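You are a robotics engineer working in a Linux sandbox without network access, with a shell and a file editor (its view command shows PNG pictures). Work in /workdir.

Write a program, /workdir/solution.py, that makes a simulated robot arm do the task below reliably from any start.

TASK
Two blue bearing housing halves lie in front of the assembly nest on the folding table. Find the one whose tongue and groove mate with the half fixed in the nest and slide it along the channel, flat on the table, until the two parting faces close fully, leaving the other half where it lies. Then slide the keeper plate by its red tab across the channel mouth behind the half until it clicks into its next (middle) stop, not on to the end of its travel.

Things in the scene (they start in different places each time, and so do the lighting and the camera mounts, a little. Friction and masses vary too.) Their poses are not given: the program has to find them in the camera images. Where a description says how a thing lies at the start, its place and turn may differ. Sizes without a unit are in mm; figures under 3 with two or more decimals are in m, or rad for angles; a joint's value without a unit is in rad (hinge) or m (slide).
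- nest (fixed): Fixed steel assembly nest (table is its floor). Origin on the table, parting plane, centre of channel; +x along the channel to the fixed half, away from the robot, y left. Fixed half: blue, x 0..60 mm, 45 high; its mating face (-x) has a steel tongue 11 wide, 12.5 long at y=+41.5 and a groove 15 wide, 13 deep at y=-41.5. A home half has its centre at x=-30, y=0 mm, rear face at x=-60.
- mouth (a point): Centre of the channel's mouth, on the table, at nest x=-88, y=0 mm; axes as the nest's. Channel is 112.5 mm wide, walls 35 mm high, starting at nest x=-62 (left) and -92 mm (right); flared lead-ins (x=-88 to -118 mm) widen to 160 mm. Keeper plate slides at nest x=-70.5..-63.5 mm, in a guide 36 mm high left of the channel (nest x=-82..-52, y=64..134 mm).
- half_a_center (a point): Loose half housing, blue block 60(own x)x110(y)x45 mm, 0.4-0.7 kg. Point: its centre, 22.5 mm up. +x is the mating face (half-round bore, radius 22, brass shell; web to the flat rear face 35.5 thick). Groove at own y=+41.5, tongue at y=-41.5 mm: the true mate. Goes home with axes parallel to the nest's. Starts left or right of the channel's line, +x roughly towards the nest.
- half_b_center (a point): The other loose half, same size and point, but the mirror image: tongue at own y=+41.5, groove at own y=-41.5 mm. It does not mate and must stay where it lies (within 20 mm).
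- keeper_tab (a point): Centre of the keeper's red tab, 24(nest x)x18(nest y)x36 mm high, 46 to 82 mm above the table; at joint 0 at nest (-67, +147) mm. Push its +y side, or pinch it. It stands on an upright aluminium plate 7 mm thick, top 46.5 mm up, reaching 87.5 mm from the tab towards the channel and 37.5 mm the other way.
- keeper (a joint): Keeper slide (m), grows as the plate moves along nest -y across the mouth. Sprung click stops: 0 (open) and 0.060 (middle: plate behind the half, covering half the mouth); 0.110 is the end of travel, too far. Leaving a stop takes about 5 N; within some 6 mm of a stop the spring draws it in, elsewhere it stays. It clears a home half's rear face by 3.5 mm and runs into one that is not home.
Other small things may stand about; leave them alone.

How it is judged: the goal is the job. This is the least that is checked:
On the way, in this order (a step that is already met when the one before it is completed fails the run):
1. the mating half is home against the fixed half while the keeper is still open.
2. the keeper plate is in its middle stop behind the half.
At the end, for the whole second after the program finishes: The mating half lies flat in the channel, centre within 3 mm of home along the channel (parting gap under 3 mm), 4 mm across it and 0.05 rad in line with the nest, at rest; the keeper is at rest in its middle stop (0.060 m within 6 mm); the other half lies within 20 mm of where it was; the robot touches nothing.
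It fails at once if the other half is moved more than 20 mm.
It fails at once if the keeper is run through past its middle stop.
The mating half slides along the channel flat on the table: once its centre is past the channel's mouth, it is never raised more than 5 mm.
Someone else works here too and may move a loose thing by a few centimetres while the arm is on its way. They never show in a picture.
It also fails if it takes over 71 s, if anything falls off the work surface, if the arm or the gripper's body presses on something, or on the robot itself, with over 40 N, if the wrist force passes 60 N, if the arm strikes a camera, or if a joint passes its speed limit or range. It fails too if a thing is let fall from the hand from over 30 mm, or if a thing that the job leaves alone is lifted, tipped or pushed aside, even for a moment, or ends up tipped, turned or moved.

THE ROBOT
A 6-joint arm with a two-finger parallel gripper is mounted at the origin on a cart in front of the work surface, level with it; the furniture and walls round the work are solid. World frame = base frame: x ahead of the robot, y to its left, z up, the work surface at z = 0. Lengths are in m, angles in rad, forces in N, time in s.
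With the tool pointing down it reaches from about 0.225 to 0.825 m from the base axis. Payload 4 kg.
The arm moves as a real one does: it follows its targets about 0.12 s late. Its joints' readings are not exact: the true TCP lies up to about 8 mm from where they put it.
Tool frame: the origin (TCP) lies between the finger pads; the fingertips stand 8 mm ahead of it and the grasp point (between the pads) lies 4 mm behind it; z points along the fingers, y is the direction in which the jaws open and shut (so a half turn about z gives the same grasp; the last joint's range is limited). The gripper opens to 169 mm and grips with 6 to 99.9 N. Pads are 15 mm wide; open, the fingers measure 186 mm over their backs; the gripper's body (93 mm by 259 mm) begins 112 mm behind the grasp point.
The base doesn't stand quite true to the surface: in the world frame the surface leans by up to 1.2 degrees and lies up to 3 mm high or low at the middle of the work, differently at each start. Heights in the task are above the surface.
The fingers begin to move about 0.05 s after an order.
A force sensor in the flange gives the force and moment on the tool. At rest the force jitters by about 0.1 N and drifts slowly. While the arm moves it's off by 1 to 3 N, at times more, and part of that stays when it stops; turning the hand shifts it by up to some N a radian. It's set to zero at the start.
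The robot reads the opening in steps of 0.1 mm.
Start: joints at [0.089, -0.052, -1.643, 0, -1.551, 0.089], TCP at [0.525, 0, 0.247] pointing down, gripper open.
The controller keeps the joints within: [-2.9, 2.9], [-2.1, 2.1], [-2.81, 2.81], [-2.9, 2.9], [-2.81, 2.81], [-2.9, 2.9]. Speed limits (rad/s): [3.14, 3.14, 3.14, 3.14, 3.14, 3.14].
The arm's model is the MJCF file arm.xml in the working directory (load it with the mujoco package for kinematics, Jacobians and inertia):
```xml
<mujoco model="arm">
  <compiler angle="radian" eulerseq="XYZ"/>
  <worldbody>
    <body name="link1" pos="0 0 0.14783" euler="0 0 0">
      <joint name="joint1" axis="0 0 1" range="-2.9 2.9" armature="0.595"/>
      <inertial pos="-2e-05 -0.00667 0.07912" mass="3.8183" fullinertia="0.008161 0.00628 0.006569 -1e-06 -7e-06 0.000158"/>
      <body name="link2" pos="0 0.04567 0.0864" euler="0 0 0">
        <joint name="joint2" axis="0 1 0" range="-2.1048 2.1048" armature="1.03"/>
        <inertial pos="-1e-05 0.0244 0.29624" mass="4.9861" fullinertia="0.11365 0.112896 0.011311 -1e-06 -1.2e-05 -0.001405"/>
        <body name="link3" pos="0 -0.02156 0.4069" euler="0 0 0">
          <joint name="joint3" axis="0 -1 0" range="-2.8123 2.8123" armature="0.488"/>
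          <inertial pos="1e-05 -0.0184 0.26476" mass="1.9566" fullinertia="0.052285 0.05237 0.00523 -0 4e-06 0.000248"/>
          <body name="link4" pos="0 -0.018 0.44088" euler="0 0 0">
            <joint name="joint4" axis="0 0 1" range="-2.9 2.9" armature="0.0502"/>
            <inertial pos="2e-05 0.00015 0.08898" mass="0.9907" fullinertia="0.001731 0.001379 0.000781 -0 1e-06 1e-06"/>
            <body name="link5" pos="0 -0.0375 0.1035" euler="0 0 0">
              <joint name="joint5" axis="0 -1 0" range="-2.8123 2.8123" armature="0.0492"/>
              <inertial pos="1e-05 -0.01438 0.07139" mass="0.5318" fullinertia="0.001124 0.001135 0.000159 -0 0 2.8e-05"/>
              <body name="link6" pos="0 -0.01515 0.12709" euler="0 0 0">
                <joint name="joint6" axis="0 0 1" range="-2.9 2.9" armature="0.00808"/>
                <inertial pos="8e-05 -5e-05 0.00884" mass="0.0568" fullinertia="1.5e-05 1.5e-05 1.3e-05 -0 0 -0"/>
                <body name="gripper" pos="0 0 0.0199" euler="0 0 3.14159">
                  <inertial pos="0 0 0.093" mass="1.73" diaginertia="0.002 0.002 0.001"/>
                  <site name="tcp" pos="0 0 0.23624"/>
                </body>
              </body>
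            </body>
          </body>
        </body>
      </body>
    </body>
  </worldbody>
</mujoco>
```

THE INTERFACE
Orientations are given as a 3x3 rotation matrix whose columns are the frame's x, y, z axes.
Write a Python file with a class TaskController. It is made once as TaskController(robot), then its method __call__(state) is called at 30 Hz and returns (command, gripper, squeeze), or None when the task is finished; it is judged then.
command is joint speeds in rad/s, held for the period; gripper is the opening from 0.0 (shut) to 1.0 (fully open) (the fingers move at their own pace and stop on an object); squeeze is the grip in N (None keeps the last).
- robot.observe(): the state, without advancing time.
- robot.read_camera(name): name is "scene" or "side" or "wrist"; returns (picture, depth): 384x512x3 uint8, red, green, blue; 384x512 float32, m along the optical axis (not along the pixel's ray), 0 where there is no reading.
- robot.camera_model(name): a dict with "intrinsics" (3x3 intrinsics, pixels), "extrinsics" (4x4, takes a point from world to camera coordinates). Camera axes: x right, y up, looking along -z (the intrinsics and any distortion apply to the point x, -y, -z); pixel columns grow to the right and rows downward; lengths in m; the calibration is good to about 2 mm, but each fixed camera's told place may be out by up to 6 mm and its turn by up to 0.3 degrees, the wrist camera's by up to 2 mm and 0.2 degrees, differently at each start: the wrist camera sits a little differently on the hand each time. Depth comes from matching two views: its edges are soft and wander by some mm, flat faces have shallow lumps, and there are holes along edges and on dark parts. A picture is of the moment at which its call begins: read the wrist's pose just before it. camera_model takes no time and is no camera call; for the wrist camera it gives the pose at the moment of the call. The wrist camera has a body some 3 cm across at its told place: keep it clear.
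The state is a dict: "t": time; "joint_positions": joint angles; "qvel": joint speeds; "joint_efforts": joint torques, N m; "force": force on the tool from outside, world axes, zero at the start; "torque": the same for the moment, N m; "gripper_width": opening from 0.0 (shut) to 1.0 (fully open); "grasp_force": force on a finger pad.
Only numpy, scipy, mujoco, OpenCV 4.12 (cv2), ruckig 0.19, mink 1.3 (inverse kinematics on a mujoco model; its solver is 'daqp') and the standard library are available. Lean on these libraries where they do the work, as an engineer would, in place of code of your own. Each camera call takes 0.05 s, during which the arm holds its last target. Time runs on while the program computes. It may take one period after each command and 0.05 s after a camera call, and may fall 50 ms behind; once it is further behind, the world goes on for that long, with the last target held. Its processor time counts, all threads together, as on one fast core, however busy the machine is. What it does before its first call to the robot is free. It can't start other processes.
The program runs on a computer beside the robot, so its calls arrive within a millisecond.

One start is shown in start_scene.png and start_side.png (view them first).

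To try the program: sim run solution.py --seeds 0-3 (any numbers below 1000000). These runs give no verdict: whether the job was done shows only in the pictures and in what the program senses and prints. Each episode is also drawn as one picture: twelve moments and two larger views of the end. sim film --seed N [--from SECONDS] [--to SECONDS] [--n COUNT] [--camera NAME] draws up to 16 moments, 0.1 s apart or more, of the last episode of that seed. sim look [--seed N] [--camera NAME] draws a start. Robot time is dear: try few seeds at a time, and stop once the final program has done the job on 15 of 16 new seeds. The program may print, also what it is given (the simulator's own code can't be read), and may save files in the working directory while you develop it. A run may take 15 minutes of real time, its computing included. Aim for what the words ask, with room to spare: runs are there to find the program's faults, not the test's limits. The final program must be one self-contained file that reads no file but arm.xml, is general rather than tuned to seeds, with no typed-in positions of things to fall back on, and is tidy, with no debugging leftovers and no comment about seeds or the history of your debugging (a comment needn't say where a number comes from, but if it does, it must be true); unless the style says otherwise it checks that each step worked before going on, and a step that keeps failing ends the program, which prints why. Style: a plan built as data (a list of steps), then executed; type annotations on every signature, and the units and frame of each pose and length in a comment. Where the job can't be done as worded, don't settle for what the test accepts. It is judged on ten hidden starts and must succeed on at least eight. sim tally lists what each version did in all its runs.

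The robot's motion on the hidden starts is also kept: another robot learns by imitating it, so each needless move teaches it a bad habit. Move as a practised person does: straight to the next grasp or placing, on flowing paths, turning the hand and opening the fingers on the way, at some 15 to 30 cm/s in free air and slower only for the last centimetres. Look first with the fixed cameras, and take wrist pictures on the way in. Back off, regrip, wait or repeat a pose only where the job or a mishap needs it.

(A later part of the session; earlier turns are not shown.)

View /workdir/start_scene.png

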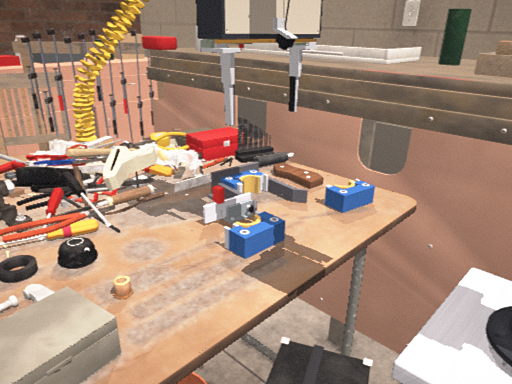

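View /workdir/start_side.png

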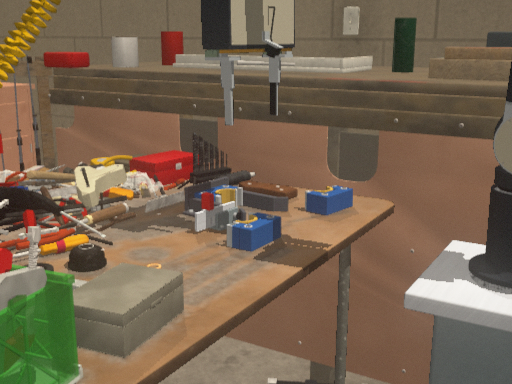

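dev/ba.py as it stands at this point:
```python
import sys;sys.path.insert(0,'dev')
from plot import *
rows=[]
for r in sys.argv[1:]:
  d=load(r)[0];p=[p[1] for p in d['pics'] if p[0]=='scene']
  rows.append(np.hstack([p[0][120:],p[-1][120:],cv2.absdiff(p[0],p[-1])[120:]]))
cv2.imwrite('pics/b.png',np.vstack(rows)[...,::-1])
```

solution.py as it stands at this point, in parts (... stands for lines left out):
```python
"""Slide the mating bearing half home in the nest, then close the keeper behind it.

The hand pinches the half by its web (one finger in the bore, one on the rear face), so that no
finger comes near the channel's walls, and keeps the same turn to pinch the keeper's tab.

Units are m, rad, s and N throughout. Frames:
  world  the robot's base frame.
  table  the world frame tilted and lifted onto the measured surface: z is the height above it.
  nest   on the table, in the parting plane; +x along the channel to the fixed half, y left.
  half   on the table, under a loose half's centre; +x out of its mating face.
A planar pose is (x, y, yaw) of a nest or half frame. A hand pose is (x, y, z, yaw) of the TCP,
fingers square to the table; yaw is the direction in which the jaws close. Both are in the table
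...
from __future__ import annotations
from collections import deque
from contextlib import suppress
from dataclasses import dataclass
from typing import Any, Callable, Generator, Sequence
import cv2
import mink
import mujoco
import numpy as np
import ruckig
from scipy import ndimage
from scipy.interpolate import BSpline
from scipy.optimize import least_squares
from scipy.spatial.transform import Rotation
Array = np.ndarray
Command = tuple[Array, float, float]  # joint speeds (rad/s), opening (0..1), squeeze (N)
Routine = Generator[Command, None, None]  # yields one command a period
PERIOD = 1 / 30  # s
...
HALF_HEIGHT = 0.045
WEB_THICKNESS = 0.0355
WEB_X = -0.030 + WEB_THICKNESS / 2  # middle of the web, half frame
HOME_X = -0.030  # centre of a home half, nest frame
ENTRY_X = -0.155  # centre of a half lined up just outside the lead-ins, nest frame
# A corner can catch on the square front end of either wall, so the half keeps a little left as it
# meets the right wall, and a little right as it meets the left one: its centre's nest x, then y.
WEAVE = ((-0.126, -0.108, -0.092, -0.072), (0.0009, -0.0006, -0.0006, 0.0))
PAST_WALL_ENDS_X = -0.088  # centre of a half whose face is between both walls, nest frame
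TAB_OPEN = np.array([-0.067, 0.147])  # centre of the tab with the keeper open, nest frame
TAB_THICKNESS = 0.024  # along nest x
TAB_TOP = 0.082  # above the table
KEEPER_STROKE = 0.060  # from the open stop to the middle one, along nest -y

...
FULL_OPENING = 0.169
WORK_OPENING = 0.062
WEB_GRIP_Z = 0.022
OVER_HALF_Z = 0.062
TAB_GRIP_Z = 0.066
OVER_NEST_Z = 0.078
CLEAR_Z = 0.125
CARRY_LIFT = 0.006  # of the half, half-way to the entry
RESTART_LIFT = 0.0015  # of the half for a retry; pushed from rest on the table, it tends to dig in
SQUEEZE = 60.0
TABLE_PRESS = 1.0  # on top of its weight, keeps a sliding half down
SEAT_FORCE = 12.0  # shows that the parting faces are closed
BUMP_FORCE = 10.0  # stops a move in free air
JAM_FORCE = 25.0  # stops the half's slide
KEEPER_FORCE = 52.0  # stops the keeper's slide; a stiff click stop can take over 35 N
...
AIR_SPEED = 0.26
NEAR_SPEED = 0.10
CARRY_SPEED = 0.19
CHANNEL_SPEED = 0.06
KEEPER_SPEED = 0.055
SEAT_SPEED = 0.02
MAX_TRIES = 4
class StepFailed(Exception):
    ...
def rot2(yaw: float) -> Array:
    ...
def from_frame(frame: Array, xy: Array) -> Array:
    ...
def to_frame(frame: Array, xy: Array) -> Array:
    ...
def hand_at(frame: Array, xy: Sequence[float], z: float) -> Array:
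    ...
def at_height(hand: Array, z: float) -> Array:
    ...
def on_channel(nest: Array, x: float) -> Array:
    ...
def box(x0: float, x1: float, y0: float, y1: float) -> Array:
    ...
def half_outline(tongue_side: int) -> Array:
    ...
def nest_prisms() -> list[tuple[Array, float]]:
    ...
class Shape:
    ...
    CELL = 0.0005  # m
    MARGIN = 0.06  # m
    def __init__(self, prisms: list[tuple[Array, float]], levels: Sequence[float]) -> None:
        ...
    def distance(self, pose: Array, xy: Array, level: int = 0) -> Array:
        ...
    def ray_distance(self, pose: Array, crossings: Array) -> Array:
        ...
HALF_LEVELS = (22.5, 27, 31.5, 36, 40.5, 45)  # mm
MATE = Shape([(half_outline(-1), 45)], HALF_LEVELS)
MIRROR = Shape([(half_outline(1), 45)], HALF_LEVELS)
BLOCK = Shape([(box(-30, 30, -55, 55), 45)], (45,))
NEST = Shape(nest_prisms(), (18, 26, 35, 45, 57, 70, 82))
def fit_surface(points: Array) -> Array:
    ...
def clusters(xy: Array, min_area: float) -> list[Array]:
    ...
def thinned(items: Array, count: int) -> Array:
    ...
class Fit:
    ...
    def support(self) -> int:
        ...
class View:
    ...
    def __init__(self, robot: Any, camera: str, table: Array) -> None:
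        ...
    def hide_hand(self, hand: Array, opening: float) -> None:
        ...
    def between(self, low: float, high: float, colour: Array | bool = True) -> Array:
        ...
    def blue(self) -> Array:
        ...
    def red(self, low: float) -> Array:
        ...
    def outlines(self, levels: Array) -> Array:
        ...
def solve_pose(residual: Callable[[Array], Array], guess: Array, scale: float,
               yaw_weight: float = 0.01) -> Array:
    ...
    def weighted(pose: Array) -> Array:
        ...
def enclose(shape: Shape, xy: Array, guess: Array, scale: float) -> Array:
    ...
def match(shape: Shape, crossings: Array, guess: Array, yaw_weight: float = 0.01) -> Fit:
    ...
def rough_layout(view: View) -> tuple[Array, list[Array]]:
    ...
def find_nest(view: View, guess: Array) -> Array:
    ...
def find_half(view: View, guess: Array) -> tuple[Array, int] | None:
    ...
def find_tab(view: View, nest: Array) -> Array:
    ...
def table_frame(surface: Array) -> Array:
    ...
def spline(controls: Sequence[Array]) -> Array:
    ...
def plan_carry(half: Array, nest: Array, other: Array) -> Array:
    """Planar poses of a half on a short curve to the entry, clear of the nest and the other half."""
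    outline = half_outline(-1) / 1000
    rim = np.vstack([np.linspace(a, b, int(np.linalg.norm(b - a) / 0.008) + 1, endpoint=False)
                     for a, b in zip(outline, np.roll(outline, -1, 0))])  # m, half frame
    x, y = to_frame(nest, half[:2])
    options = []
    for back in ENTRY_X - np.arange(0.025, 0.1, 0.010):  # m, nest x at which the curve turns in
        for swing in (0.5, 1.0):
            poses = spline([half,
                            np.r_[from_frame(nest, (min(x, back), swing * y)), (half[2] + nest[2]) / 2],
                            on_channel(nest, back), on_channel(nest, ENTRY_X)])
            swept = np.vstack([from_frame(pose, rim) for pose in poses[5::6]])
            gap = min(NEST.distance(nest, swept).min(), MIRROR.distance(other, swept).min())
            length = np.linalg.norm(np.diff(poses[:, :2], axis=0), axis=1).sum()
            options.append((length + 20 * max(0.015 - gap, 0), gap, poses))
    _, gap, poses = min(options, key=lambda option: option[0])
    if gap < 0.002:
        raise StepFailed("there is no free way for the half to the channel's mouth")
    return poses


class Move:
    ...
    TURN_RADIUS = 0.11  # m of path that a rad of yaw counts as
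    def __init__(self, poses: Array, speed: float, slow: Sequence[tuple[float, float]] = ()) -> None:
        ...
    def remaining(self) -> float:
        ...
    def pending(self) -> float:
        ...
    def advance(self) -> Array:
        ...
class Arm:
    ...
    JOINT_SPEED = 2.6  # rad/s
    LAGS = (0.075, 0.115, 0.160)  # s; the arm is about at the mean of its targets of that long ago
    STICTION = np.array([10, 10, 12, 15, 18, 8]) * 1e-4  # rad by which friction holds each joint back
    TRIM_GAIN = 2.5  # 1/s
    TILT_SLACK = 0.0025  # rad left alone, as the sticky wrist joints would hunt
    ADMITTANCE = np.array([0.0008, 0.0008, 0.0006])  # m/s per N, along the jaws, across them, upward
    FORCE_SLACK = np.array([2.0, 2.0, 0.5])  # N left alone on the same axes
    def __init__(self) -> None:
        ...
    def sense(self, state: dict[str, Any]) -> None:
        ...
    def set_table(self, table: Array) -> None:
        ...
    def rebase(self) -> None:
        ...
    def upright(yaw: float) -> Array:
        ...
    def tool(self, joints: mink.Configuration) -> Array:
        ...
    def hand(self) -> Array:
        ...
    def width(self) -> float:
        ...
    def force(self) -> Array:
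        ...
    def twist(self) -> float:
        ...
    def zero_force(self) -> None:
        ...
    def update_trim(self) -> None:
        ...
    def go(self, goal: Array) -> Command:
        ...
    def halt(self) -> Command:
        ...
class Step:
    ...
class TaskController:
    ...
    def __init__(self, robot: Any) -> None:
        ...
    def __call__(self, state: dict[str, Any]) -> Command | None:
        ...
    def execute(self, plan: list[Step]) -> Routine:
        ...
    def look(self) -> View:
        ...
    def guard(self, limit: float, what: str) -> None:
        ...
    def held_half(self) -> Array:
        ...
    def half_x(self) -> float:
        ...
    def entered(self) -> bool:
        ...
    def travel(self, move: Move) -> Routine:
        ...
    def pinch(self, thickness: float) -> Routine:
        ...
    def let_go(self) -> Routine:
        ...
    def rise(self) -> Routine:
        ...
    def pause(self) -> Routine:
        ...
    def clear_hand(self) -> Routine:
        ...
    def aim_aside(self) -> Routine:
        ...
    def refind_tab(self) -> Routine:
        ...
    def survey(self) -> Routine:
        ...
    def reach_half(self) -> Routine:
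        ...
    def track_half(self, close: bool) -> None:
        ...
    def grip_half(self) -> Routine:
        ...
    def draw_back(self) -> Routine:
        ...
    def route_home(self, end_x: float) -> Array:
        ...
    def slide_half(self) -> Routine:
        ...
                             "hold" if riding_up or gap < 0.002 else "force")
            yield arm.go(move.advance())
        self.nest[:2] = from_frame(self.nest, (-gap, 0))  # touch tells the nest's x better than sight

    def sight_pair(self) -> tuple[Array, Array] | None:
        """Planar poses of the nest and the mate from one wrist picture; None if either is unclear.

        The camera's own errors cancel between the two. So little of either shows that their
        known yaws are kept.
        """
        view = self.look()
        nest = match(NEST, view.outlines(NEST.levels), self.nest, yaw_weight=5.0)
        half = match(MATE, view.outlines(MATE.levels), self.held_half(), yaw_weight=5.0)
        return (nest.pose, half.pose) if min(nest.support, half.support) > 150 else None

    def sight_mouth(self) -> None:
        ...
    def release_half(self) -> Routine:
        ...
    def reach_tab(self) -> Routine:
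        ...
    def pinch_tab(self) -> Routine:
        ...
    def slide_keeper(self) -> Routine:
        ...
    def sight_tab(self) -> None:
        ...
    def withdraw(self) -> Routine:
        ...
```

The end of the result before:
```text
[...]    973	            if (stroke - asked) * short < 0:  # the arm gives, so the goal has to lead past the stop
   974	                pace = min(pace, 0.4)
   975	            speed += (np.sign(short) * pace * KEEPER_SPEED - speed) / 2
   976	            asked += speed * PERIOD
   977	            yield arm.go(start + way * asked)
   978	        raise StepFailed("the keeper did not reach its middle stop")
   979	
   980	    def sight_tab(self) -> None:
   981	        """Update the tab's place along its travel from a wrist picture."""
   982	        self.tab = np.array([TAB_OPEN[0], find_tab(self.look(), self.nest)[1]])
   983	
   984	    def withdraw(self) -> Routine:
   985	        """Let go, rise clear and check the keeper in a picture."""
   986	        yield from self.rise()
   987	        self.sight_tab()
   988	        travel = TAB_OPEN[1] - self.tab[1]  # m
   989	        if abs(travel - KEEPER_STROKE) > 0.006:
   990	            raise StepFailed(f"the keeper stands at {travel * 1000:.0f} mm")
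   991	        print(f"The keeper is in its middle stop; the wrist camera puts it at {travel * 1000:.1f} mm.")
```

```bash
cd /workdir; python - <<'E'
exec(open('dev/ed.py').read())
between("            swept = np.vstack","        raise StepFailed(\"there is no free",'''            swept = np.vstack([from_frame(pose, rim) for pose in poses[::5]])
            gaps = np.minimum(NEST.distance(nest, swept), MIRROR.distance(other, swept))
            gaps = gaps.reshape(-1, len(rim)).min(1)  # m, at each sampled pose
            length = np.linalg.norm(np.diff(poses[:, :2], axis=0), axis=1).sum()
            options.append((length + 10 * np.maximum(0.015 - gaps, 0).sum(), gaps, poses))
    _, gaps, poses = min(options, key=lambda option: option[0])
    if gaps.min() < min(gaps[0], 0.003) - 0.001:
''')
rep("Units are m, rad, s and N throughout. Frames:","Units are m, rad, s and N, except that the parts' outlines are typed in mm. Frames:")
rep("WEAVE = ((","WEAVE = ((")
rep("""        The camera's own errors cancel between the two. So little of either shows that their
        known yaws are kept.""","""        The camera's own errors cancel between the two. Only part of each is in view, so their
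        known yaws are kept.""")
save()
E
cat > dev/pl.py <<'E'
import sys,time;sys.path.insert(0,'.');import solution as S,numpy as np
rng=np.random.default_rng(0);N=np.zeros(3);o=S.half_outline(-1)/1e3;rim=np.vstack([np.linspace(a,b,12) for a,b in zip(o,np.roll(o,-1,0))]);res=[];bad=0
for i in range(400):
    sg=rng.choice([-1,1]);h=np.array([rng.uniform(-.245,-.135),sg*rng.uniform(.10,.21),rng.uniform(-.45,.45)]);ot=np.array([rng.uniform(-.205,-.175),-sg*rng.uniform(.14,.17),rng.uniform(-.25,.25)])
    g0=S.NEST.distance(N,S.from_frame(h,rim)).min()
    if g0<.001:continue
    try:P=S.plan_carry(h,N,ot)
    except S.StepFailed:bad+=1;print('refused',h,g0);continue
    g=min(S.NEST.distance(N,S.from_frame(p,rim)).min() for p in P);g2=min(S.MIRROR.distance(ot,S.from_frame(p,rim)).min() for p in P)
    res.append((min(g0,.012)-g,g2,P[:,0].min()-min(h[0],-.18)))
res=np.array(res);print(len(res),bad,res.min(0),res.max(0))
E
python dev/pl.py; sim run solution.py --seeds 100-107
```

```text
394 0 [-0.01142702  0.02413294 -0.04999539] [4.42486624e-04 5.98718633e-02 1.76541205e-06]
seed 100: ran (11.72 s, 0.05 s of it while the program computed)
  peaks (forces smoothed over 0.04 s; joint_speed as a share of its limit): {'wrist_N': 34.56, 'joint_speed': 0.51}
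  printed:
    The half is home; the wrist camera puts the gap at 0.2 mm.
    The keeper is in its middle stop; the wrist camera puts it at 60.0 mm.
    Done.
seed 101: ran (11.62 s, 0.06 s of it while the program computed)
  peaks (forces smoothed over 0.04 s; joint_speed as a share of its limit): {'wrist_N': 27.08, 'joint_speed': 0.58}
  printed:
    The half is home; the wrist camera puts the gap at -1.0 mm.
    The keeper is in its middle stop; the wrist camera puts it at 60.6 mm.
    Done.
seed 102: ran (11.55 s, 0.05 s of it while the program computed)
  peaks (forces smoothed over 0.04 s; joint_speed as a share of its limit): {'wrist_N': 33.66, 'joint_speed': 0.57}
  printed:
    The half is home; the wrist camera puts the gap at -0.4 mm.
    The keeper is in its middle stop; the wrist camera puts it at 60.2 mm.
    Done.
seed 103: ran (12.22 s, 0.05 s of it while the program computed)
  peaks (forces smoothed over 0.04 s; joint_speed as a share of its limit): {'wrist_N': 40.29, 'joint_speed': 0.32}
  printed:
    The half is home; the wrist camera puts the gap at -0.1 mm.
    The keeper is in its middle stop; the wrist camera puts it at 59.8 mm.
    Done.
seed 104: ran (11.3 s)
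  peaks (forces smoothed over 0.04 s; joint_speed as a share of its limit): {'wrist_N': 30.43, 'joint_speed': 0.5}
  printed:
    The half is home; the wrist camera puts the gap at -1.3 mm.
    The keeper is in its middle stop; the wrist camera puts it at 59.8 mm.
    Done.
seed 105: ran (11.3 s)
  peaks (forces smoothed over 0.04 s; joint_speed as a share of its limit): {'wrist_N': 25.73, 'joint_speed': 0.63}
  printed:
    The half is home; the wrist camera puts the gap at -0.5 mm.
    The keeper is in its middle stop; the wrist camera puts it at 59.4 mm.
    Done.
seed 106: ran (11.2 s)
  peaks (forces smoothed over 0.04 s; joint_speed as a share of its limit): {'wrist_N': 17.59, 'joint_speed': 0.47}
  printed:
    The half is home; the wrist camera puts the gap at -0.9 mm.
    The keeper is in its middle stop; the wrist camera puts it at 59.5 mm.
    Done.
seed 107: ran (12.4 s)
  peaks (forces smoothed over 0.04 s; joint_speed as a share of its limit): {'wrist_N': 40.4, 'joint_speed': 0.54}
  printed:
    The half is home; the wrist camera puts the gap at -0.5 mm.
    The keeper is in its middle stop; the wrist camera puts it at 59.7 mm.
    Done.
seed 100 drawn, picture: /workdir/pics/film_42_100.png
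seed 101 drawn, picture: /workdir/pics/film_42_101.png
seed 102 drawn, picture: /workdir/pics/film_42_102.png
seed 103 drawn, picture: /workdir/pics/film_42_103.png
seed 104 drawn, picture: /workdir/pics/film_42_104.png
seed 105 drawn, picture: /workdir/pics/film_42_105.png
seed 106 drawn, picture: /workdir/pics/film_42_106.png
seed 107 drawn, picture: /workdir/pics/film_42_107.png
8 run
```

```bash
cd /workdir; sim run solution.py --seeds 108-115; python - <<'E'
import cv2,glob,numpy as np
T=[]
for s in range(100,116):
    f=sorted(glob.glob(f'pics/film_*_{s}.png'))[-1];im=cv2.imread(f);a=im[675:]
    t=np.hstack([a[130:390,170:470],a[130:390,740:1100]]);cv2.putText(t,str(s),(5,20),0,.7,(0,255,255),2);T.append(t)
T+=[T[0]*0]*2
cv2.imwrite('pics/b.png',np.vstack([np.hstack(T[i:i+3]) for i in range(0,18,3)]))
E
```

View /workdir/pics/b.png

```text
seed 108: ran (11.27 s)
  peaks (forces smoothed over 0.04 s; joint_speed as a share of its limit): {'wrist_N': 19.84, 'joint_speed': 0.61}
  printed:
    The half is home; the wrist camera puts the gap at -0.7 mm.
    The keeper is in its middle stop; the wrist camera puts it at 60.1 mm.
    Done.
seed 109: ran (11.78 s, 0.05 s of it while the program computed)
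  peaks (forces smoothed over 0.04 s; joint_speed as a share of its limit): {'wrist_N': 33.19, 'joint_speed': 0.29}
  printed:
    The half is home; the wrist camera puts the gap at -0.7 mm.
    The keeper is in its middle stop; the wrist camera puts it at 60.2 mm.
    Done.
seed 110: ran (11.53 s)
  peaks (forces smoothed over 0.04 s; joint_speed as a share of its limit): {'wrist_N': 22.49, 'joint_speed': 0.46}
  printed:
    The half is home; the wrist camera puts the gap at -1.2 mm.
    The keeper is in its middle stop; the wrist camera puts it at 59.7 mm.
    Done.
seed 111: ran (12.43 s)
  peaks (forces smoothed over 0.04 s; joint_speed as a share of its limit): {'wrist_N': 40.4, 'joint_speed': 0.46}
  printed:
    The half is home; the wrist camera puts the gap at -1.0 mm.
    The keeper is in its middle stop; the wrist camera puts it at 59.8 mm.
    Done.
seed 112: ran (11.67 s)
  peaks (forces smoothed over 0.04 s; joint_speed as a share of its limit): {'wrist_N': 27.69, 'joint_speed': 0.62}
  printed:
    The half is home; the wrist camera puts the gap at -0.7 mm.
    The keeper is in its middle stop; the wrist camera puts it at 60.4 mm.
    Done.
seed 113: ran (11.78 s, 0.05 s of it while the program computed)
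  peaks (forces smoothed over 0.04 s; joint_speed as a share of its limit): {'wrist_N': 33.35, 'joint_speed': 0.56}
  printed:
    The half is home; the wrist camera puts the gap at -1.1 mm.
    The keeper is in its middle stop; the wrist camera puts it at 59.8 mm.
    Done.
seed 114: ran (12.47 s)
  peaks (forces smoothed over 0.04 s; joint_speed as a share of its limit): {'wrist_N': 43.09, 'joint_speed': 0.56}
  printed:
    The half is home; the wrist camera puts the gap at -0.7 mm.
    The keeper is in its middle stop; the wrist camera puts it at 59.6 mm.
    Done.
seed 115: ran (11.76 s, 0.06 s of it while the program computed)
  peaks (forces smoothed over 0.04 s; joint_speed as a share of its limit): {'wrist_N': 34.12, 'joint_speed': 0.55}
  printed:
    The half is home; the wrist camera puts the gap at 0.0 mm.
    The keeper is in its middle stop; the wrist camera puts it at 59.3 mm.
    Done.
seed 108 drawn, picture: /workdir/pics/film_50_108.png
seed 109 drawn, picture: /workdir/pics/film_50_109.png
seed 110 drawn, picture: /workdir/pics/film_50_110.png
seed 111 drawn, picture: /workdir/pics/film_50_111.png
seed 112 drawn, picture: /workdir/pics/film_50_112.png
seed 113 drawn, picture: /workdir/pics/film_50_113.png
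seed 114 drawn, picture: /workdir/pics/film_50_114.png
seed 115 drawn, picture: /workdir/pics/film_50_115.png
8 run
```

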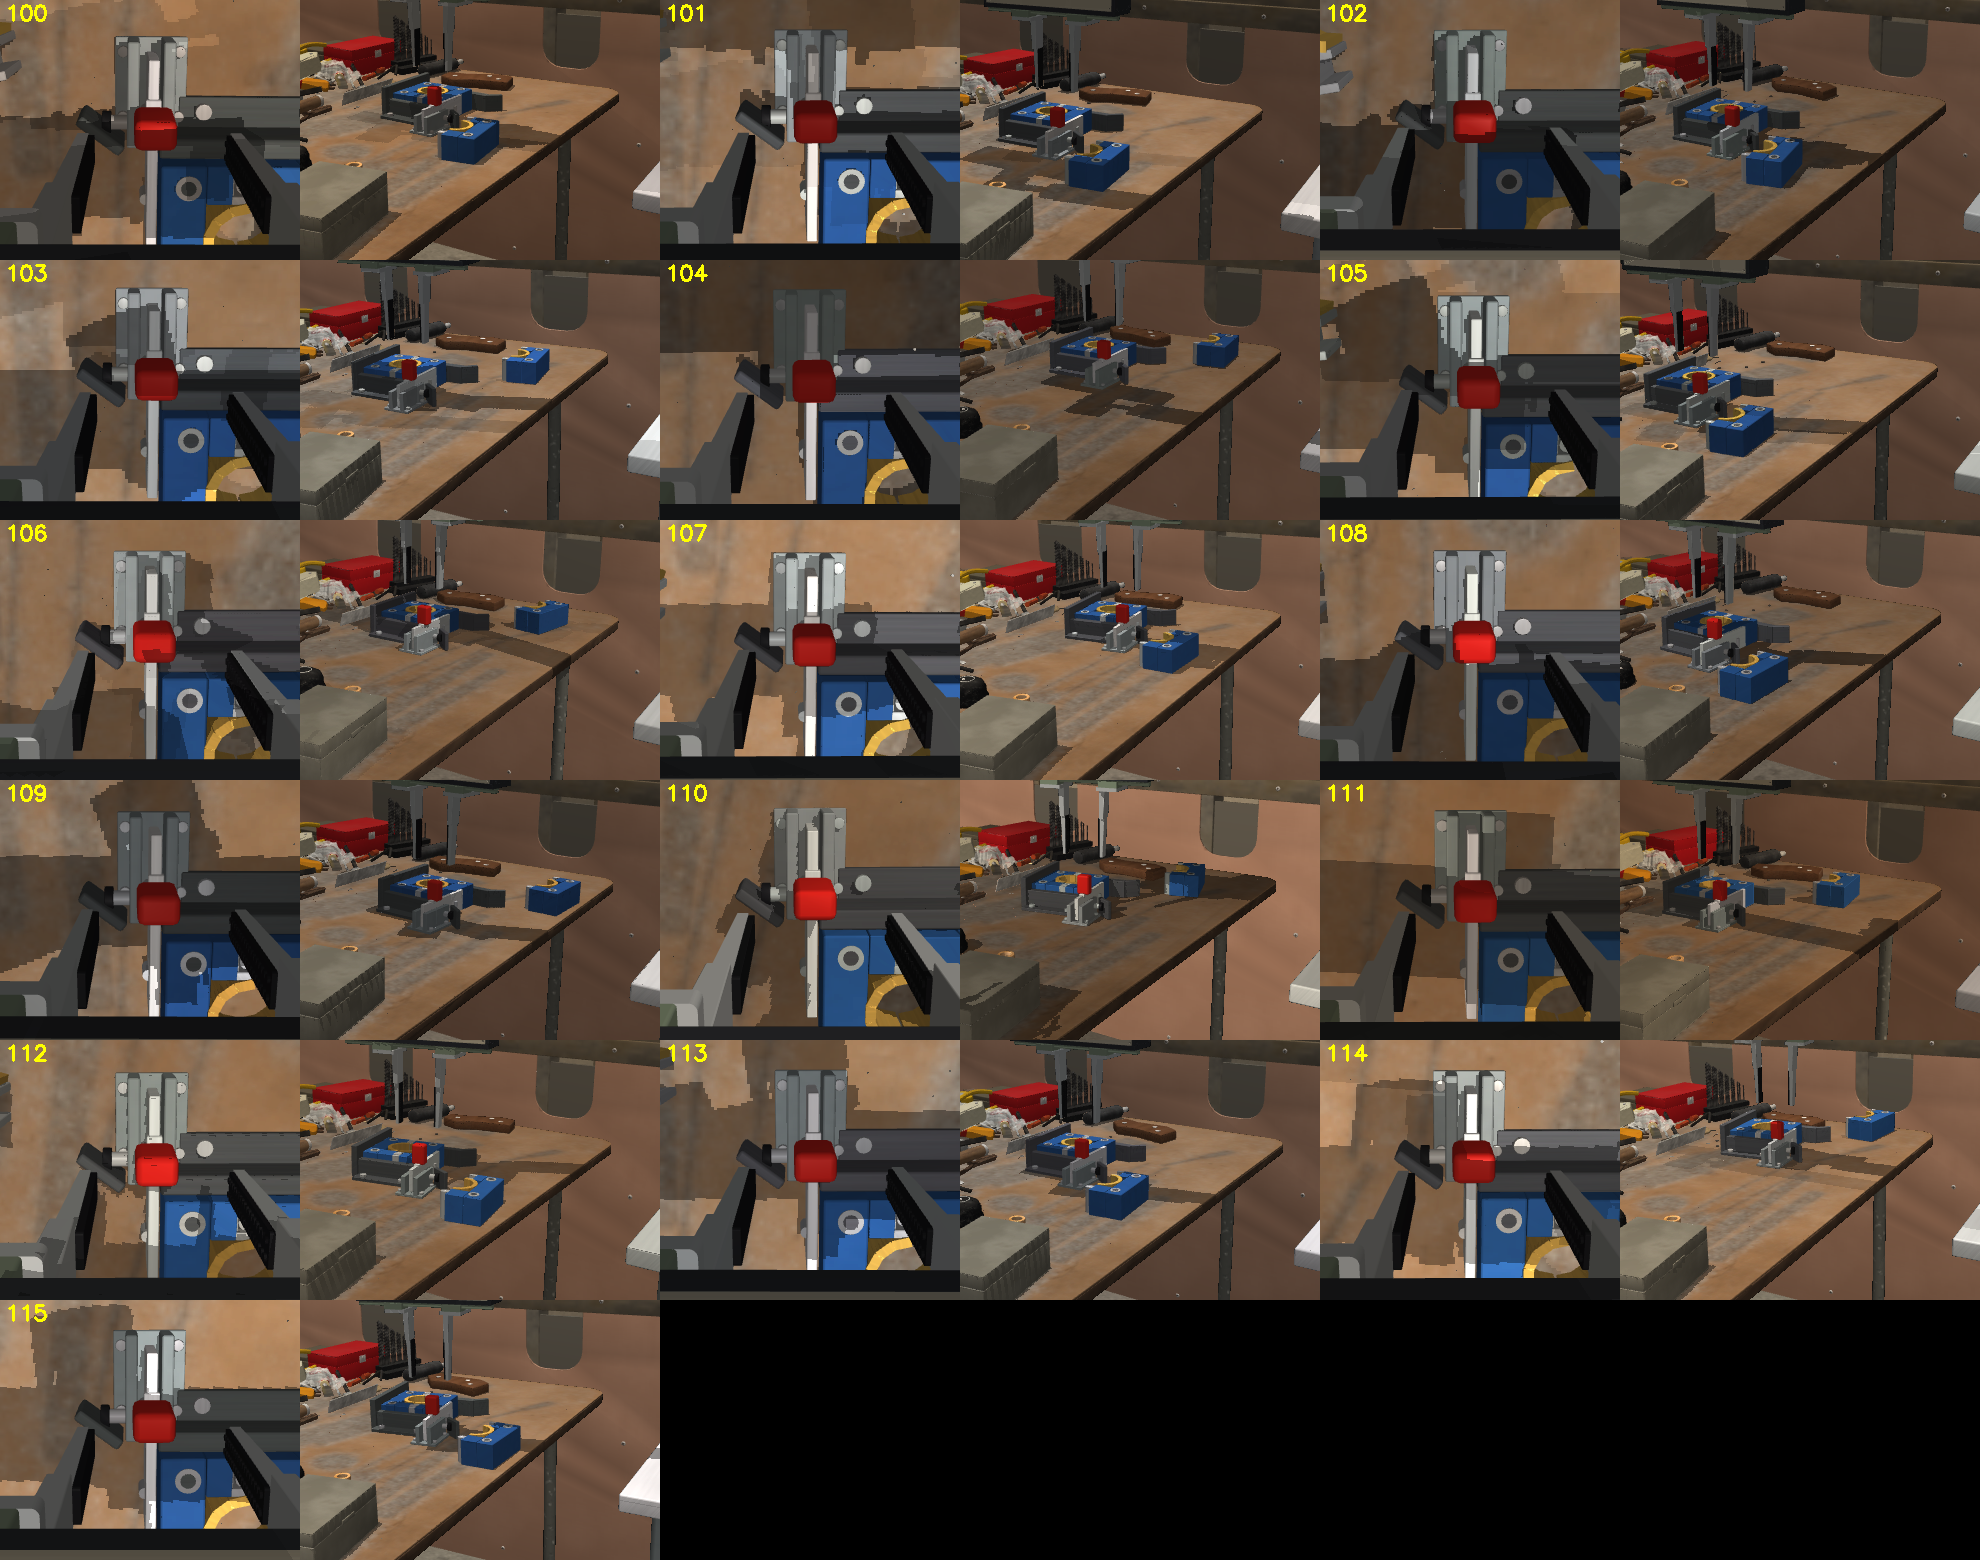

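```bash
cd /workdir; python - <<'E'
import cv2,glob,numpy as np,ast
T=[]
for s in range(100,116):
    im=cv2.imread(sorted(glob.glob(f'pics/film_*_{s}.png'))[-1]);a=im[0:225,0:300];b=im[450:675,900:1200]
    t=cv2.resize(cv2.addWeighted(a,.9,b,.9,0)[80:190,80:260],None,fx=2.5,fy=2.5,interpolation=cv2.INTER_CUBIC);cv2.putText(t,str(s),(5,20),0,.7,(0,255,255),2);T.append(t)
cv2.imwrite('pics/b.png',np.vstack([np.hstack(T[i:i+4]) for i in range(0,16,4)]))
for n in ast.walk(ast.parse(open('solution.py').read())):
    if isinstance(n,ast.FunctionDef) and (n.returns is None or any(a.annotation is None and a.arg!='self' for a in n.args.args)):print('unannotated',n.name)
E
grep -n -i -E "seed|dbg|debug|open\(" solution.py; sed -n 288,725p solution.py | grep -n -E '#|"""' | cut -c1-130 | head -150; sim tally | tail -8
```

View /workdir/pics/b.png

```text
8:    """The planar pose near guess that robustly zeroes residuals (m) of the given scale (m).
11:    """
21:    """Move a shape from the planar pose guess until it covers the points xy (n, 2; m)."""
27:    """Refine a planar pose that is good to some mm on the outlines from View.outlines."""
31:    for scale in (0.003, 0.001):  # m
37:    """Planar poses of the nest and the two loose halves from a fixed camera, to about 1 cm."""
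44:        for yaw in np.linspace(-0.7, 0.7, 29):  # the channel leads away from the robot
66:    """The nest's planar pose in a wrist picture, from a guess that is good to about 2 cm."""
69:    for reach in (0.030, 0.012):  # m
78:    """A half's planar pose in a wrist picture, from a guess that is good to some cm.
82:    """
85:    for reach in (0.040, 0.030, 0.015):  # m
99:    """The centre of the tab's top in a wrist picture (m, nest frame)."""
108:    """The 4x4 world pose of the table frame, from fit_surface's world coefficients."""
115:# ------------------------------------------------------------------------------------ motion
118:    """Poses along the smooth curve that runs from the first control pose to the last."""
125:    """Planar poses of a half on a short curve to the entry, clear of the nest and the other half."""
128:                     for a, b in zip(outline, np.roll(outline, -1, 0))])  # m, half frame
131:    for back in ENTRY_X - np.arange(0.025, 0.1, 0.010):  # m, nest x at which the curve turns in
138:            gaps = gaps.reshape(-1, len(rim)).min(1)  # m, at each sampled pose
148:    """Times a path of hand poses, and blends in corrections to it while it is under way."""
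150:    TURN_RADIUS = 0.11  # m of path that a rad of yaw counts as
153:        """speed is in m/s; slow lists (m before the path's end, m/s from there on) in order."""
156:        self.length = self.stations[-1]  # m
158:        while len(self.legs) > 2 and self.length - self.legs[1][0] < 0.015:  # no room for a run-up
160:        self.stop_short = 0.0  # m before the end at which to halt for now
161:        self.correction = np.zeros(4)  # added to the path's hand poses
163:        self.timer = ruckig.Ruckig(5, PERIOD)  # the distance along the path, then the correction
171:        """The length of path (m) still ahead."""
176:        """How far (m) the fingers have yet to shift to take up the correction."""
181:        """The hand pose one period on."""
198:    """Turns hand poses into joint speeds, and gives the readings in the table frame.
202:    """
204:    JOINT_SPEED = 2.6  # rad/s
205:    LAGS = (0.075, 0.115, 0.160)  # s; the arm is about at the mean of its targets of that long ago
206:    STICTION = np.array([10, 10, 12, 15, 18, 8]) * 1e-4  # rad by which friction holds each joint back
207:    TRIM_GAIN = 2.5  # 1/s
208:    TILT_SLACK = 0.0025  # rad left alone, as the sticky wrist joints would hunt
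209:    ADMITTANCE = np.array([0.0008, 0.0008, 0.0006])  # m/s per N, along the jaws, across them, upward
210:    FORCE_SLACK = np.array([2.0, 2.0, 0.5])  # N left alone on the same axes
219:        self.table = np.eye(4)  # pose of the table frame in the world
220:        self.goal = np.zeros(4)  # the hand pose last asked for
221:        self.history: deque[Array] = deque(maxlen=24)  # (time, *goal)
222:        self.trim = np.zeros(6)  # m and rotation vector (rad), table frame
223:        self.lead = np.zeros(6)  # rad added to the joint targets against stiction
224:        self.modes = ("place", "place", "place")  # per hand axis: "place", "force" or "hold"
225:        self.press = 0.0  # N, downward, kept in "force" mode
226:        self.force_zero = np.zeros(3)  # N, world
227:        self.torque_zero = np.zeros(3)  # N m, world
228:        self.opening = FULL_OPENING  # m, commanded
231:        """Take in the robot's latest state."""
238:        """Work from now on in the table frame at this 4x4 world pose; the arm must be at rest."""
243:        """Make the measured pose the goal without moving the target; the arm must be at rest."""
252:        """The tool's axes (table frame) with the fingers down and the camera left of the jaw line."""
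257:        """The 4x4 pose of the tool in the table frame."""
262:        """The measured hand pose."""
268:        """The measured opening, m."""
273:        """The force on the tool (N) along the jaws' line, to the left of it, and upward."""
279:        """The moment on the tool about the table's normal, N m."""
283:        """Count force and moment from the present reading."""
287:        """Integrate the pose error, or the force error on the axes in "force" mode."""
294:        # Trailing along the path is harmless, and trimming it out would overshoot the next bend.
301:        excess[2] += min(excess[2] + 2.0, 0.0)  # sink faster while the hand carries the weight
308:        """The command that brings the arm's target to a hand pose in one period."""
330:        """The command that pulls the target back to where the hand is, to unload a contact."""
337:# -------------------------------------------------------------------------------------- task
341:    """One entry of the plan. Its action raises StepFailed unless it senses the right result."""
345:    recovery: Callable[[], Routine]  # run after a failure
346:    retry_from: str  # the step at which to pick up after the recovery
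350:    """Runs the plan, one command a call."""
356:        self.nest = np.zeros(3)  # planar pose
357:        self.half = np.zeros(3)  # planar pose of the mate
358:        self.other = np.zeros(3)  # planar pose of its mirror image
359:        self.grip = np.array([WEB_X, 0.0])  # m, where the TCP holds the mate, half frame
360:        self.grip_z = WEB_GRIP_Z  # m, height of the TCP when the held mate rests on the table
361:        self.tab = TAB_OPEN  # m, nest frame
379:        """Carry out the steps in order; after a failure recover and retry, or give up."""
399:    # Helpers.
402:        """A wrist picture without the gripper in it."""
409:        """Fail the step if the force on the tool is over the limit (N)."""
415:        """The planar pose of the half in the hand."""
420:        """How far along the channel the mate's centre is (m, nest frame)."""
424:        """Whether the mate is on the channel's line, at the entry or further in."""
429:        """Run a move to its end."""
434:        """Close the fingers on what should be thickness (m) thick."""
version 1, dev/grab.py: 6 runs, on seeds 0-5; peak wrist force 0 N, highest fall 0 mm, largest shift of a thing to be left alone 0 mm
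version 2, dev/wrap.py: 6 runs, on seeds 0-3; peak wrist force 32 N, highest fall 0 mm, largest shift of a thing to be left alone 0 mm
version 3, dev/kt.py: 1 runs, on seeds 0; peak wrist force 20 N, highest fall 0 mm, largest shift of a thing to be left alone 0 mm
version 4, dev/wrap.py: 14 runs, on seeds 1-11; peak wrist force 40 N, highest fall 0 mm, largest shift of a thing to be left alone 0 mm
version 5, dev/fault.py: 7 runs, on seeds 12-16; peak wrist force 34 N, highest fall 0 mm, largest shift of a thing to be left alone 0 mm
version 6, solution.py as it stands: 16 runs, on seeds 100-115; peak wrist force 43 N, highest fall 0 mm, largest shift of a thing to be left alone 0 mm
```

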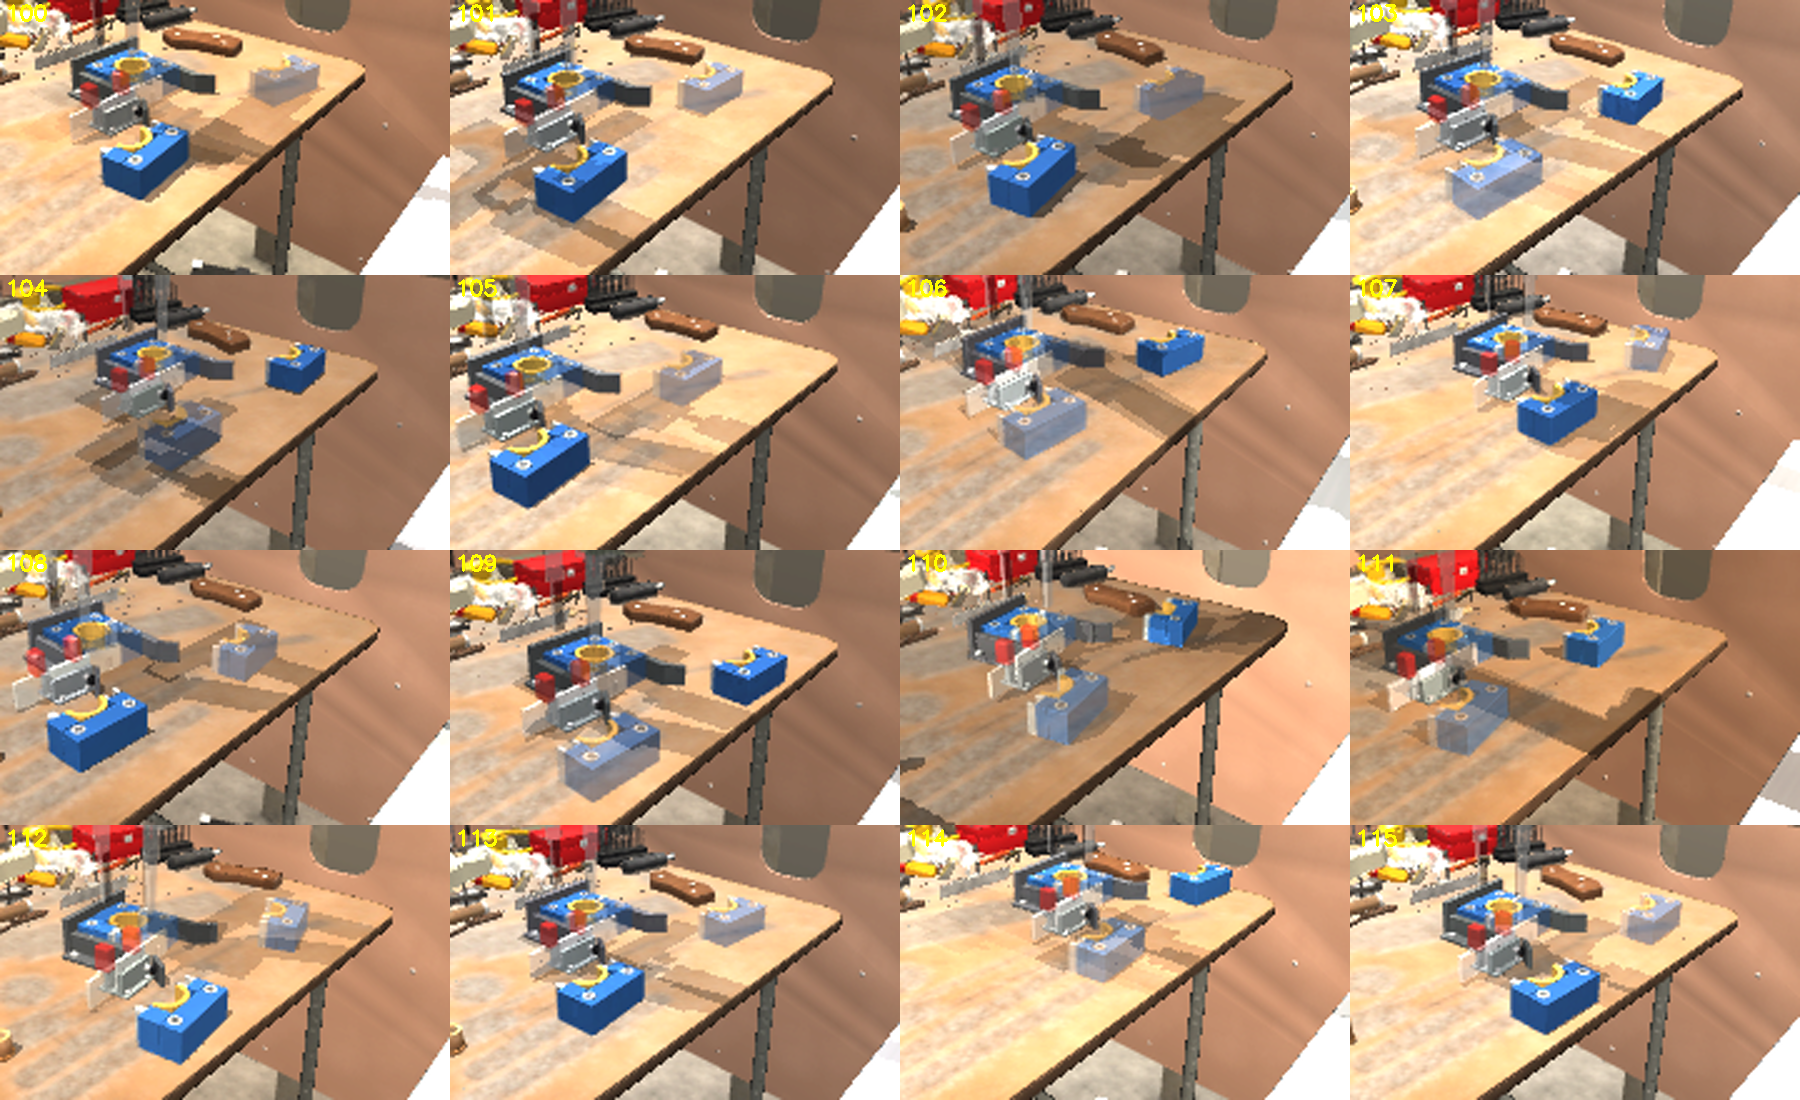

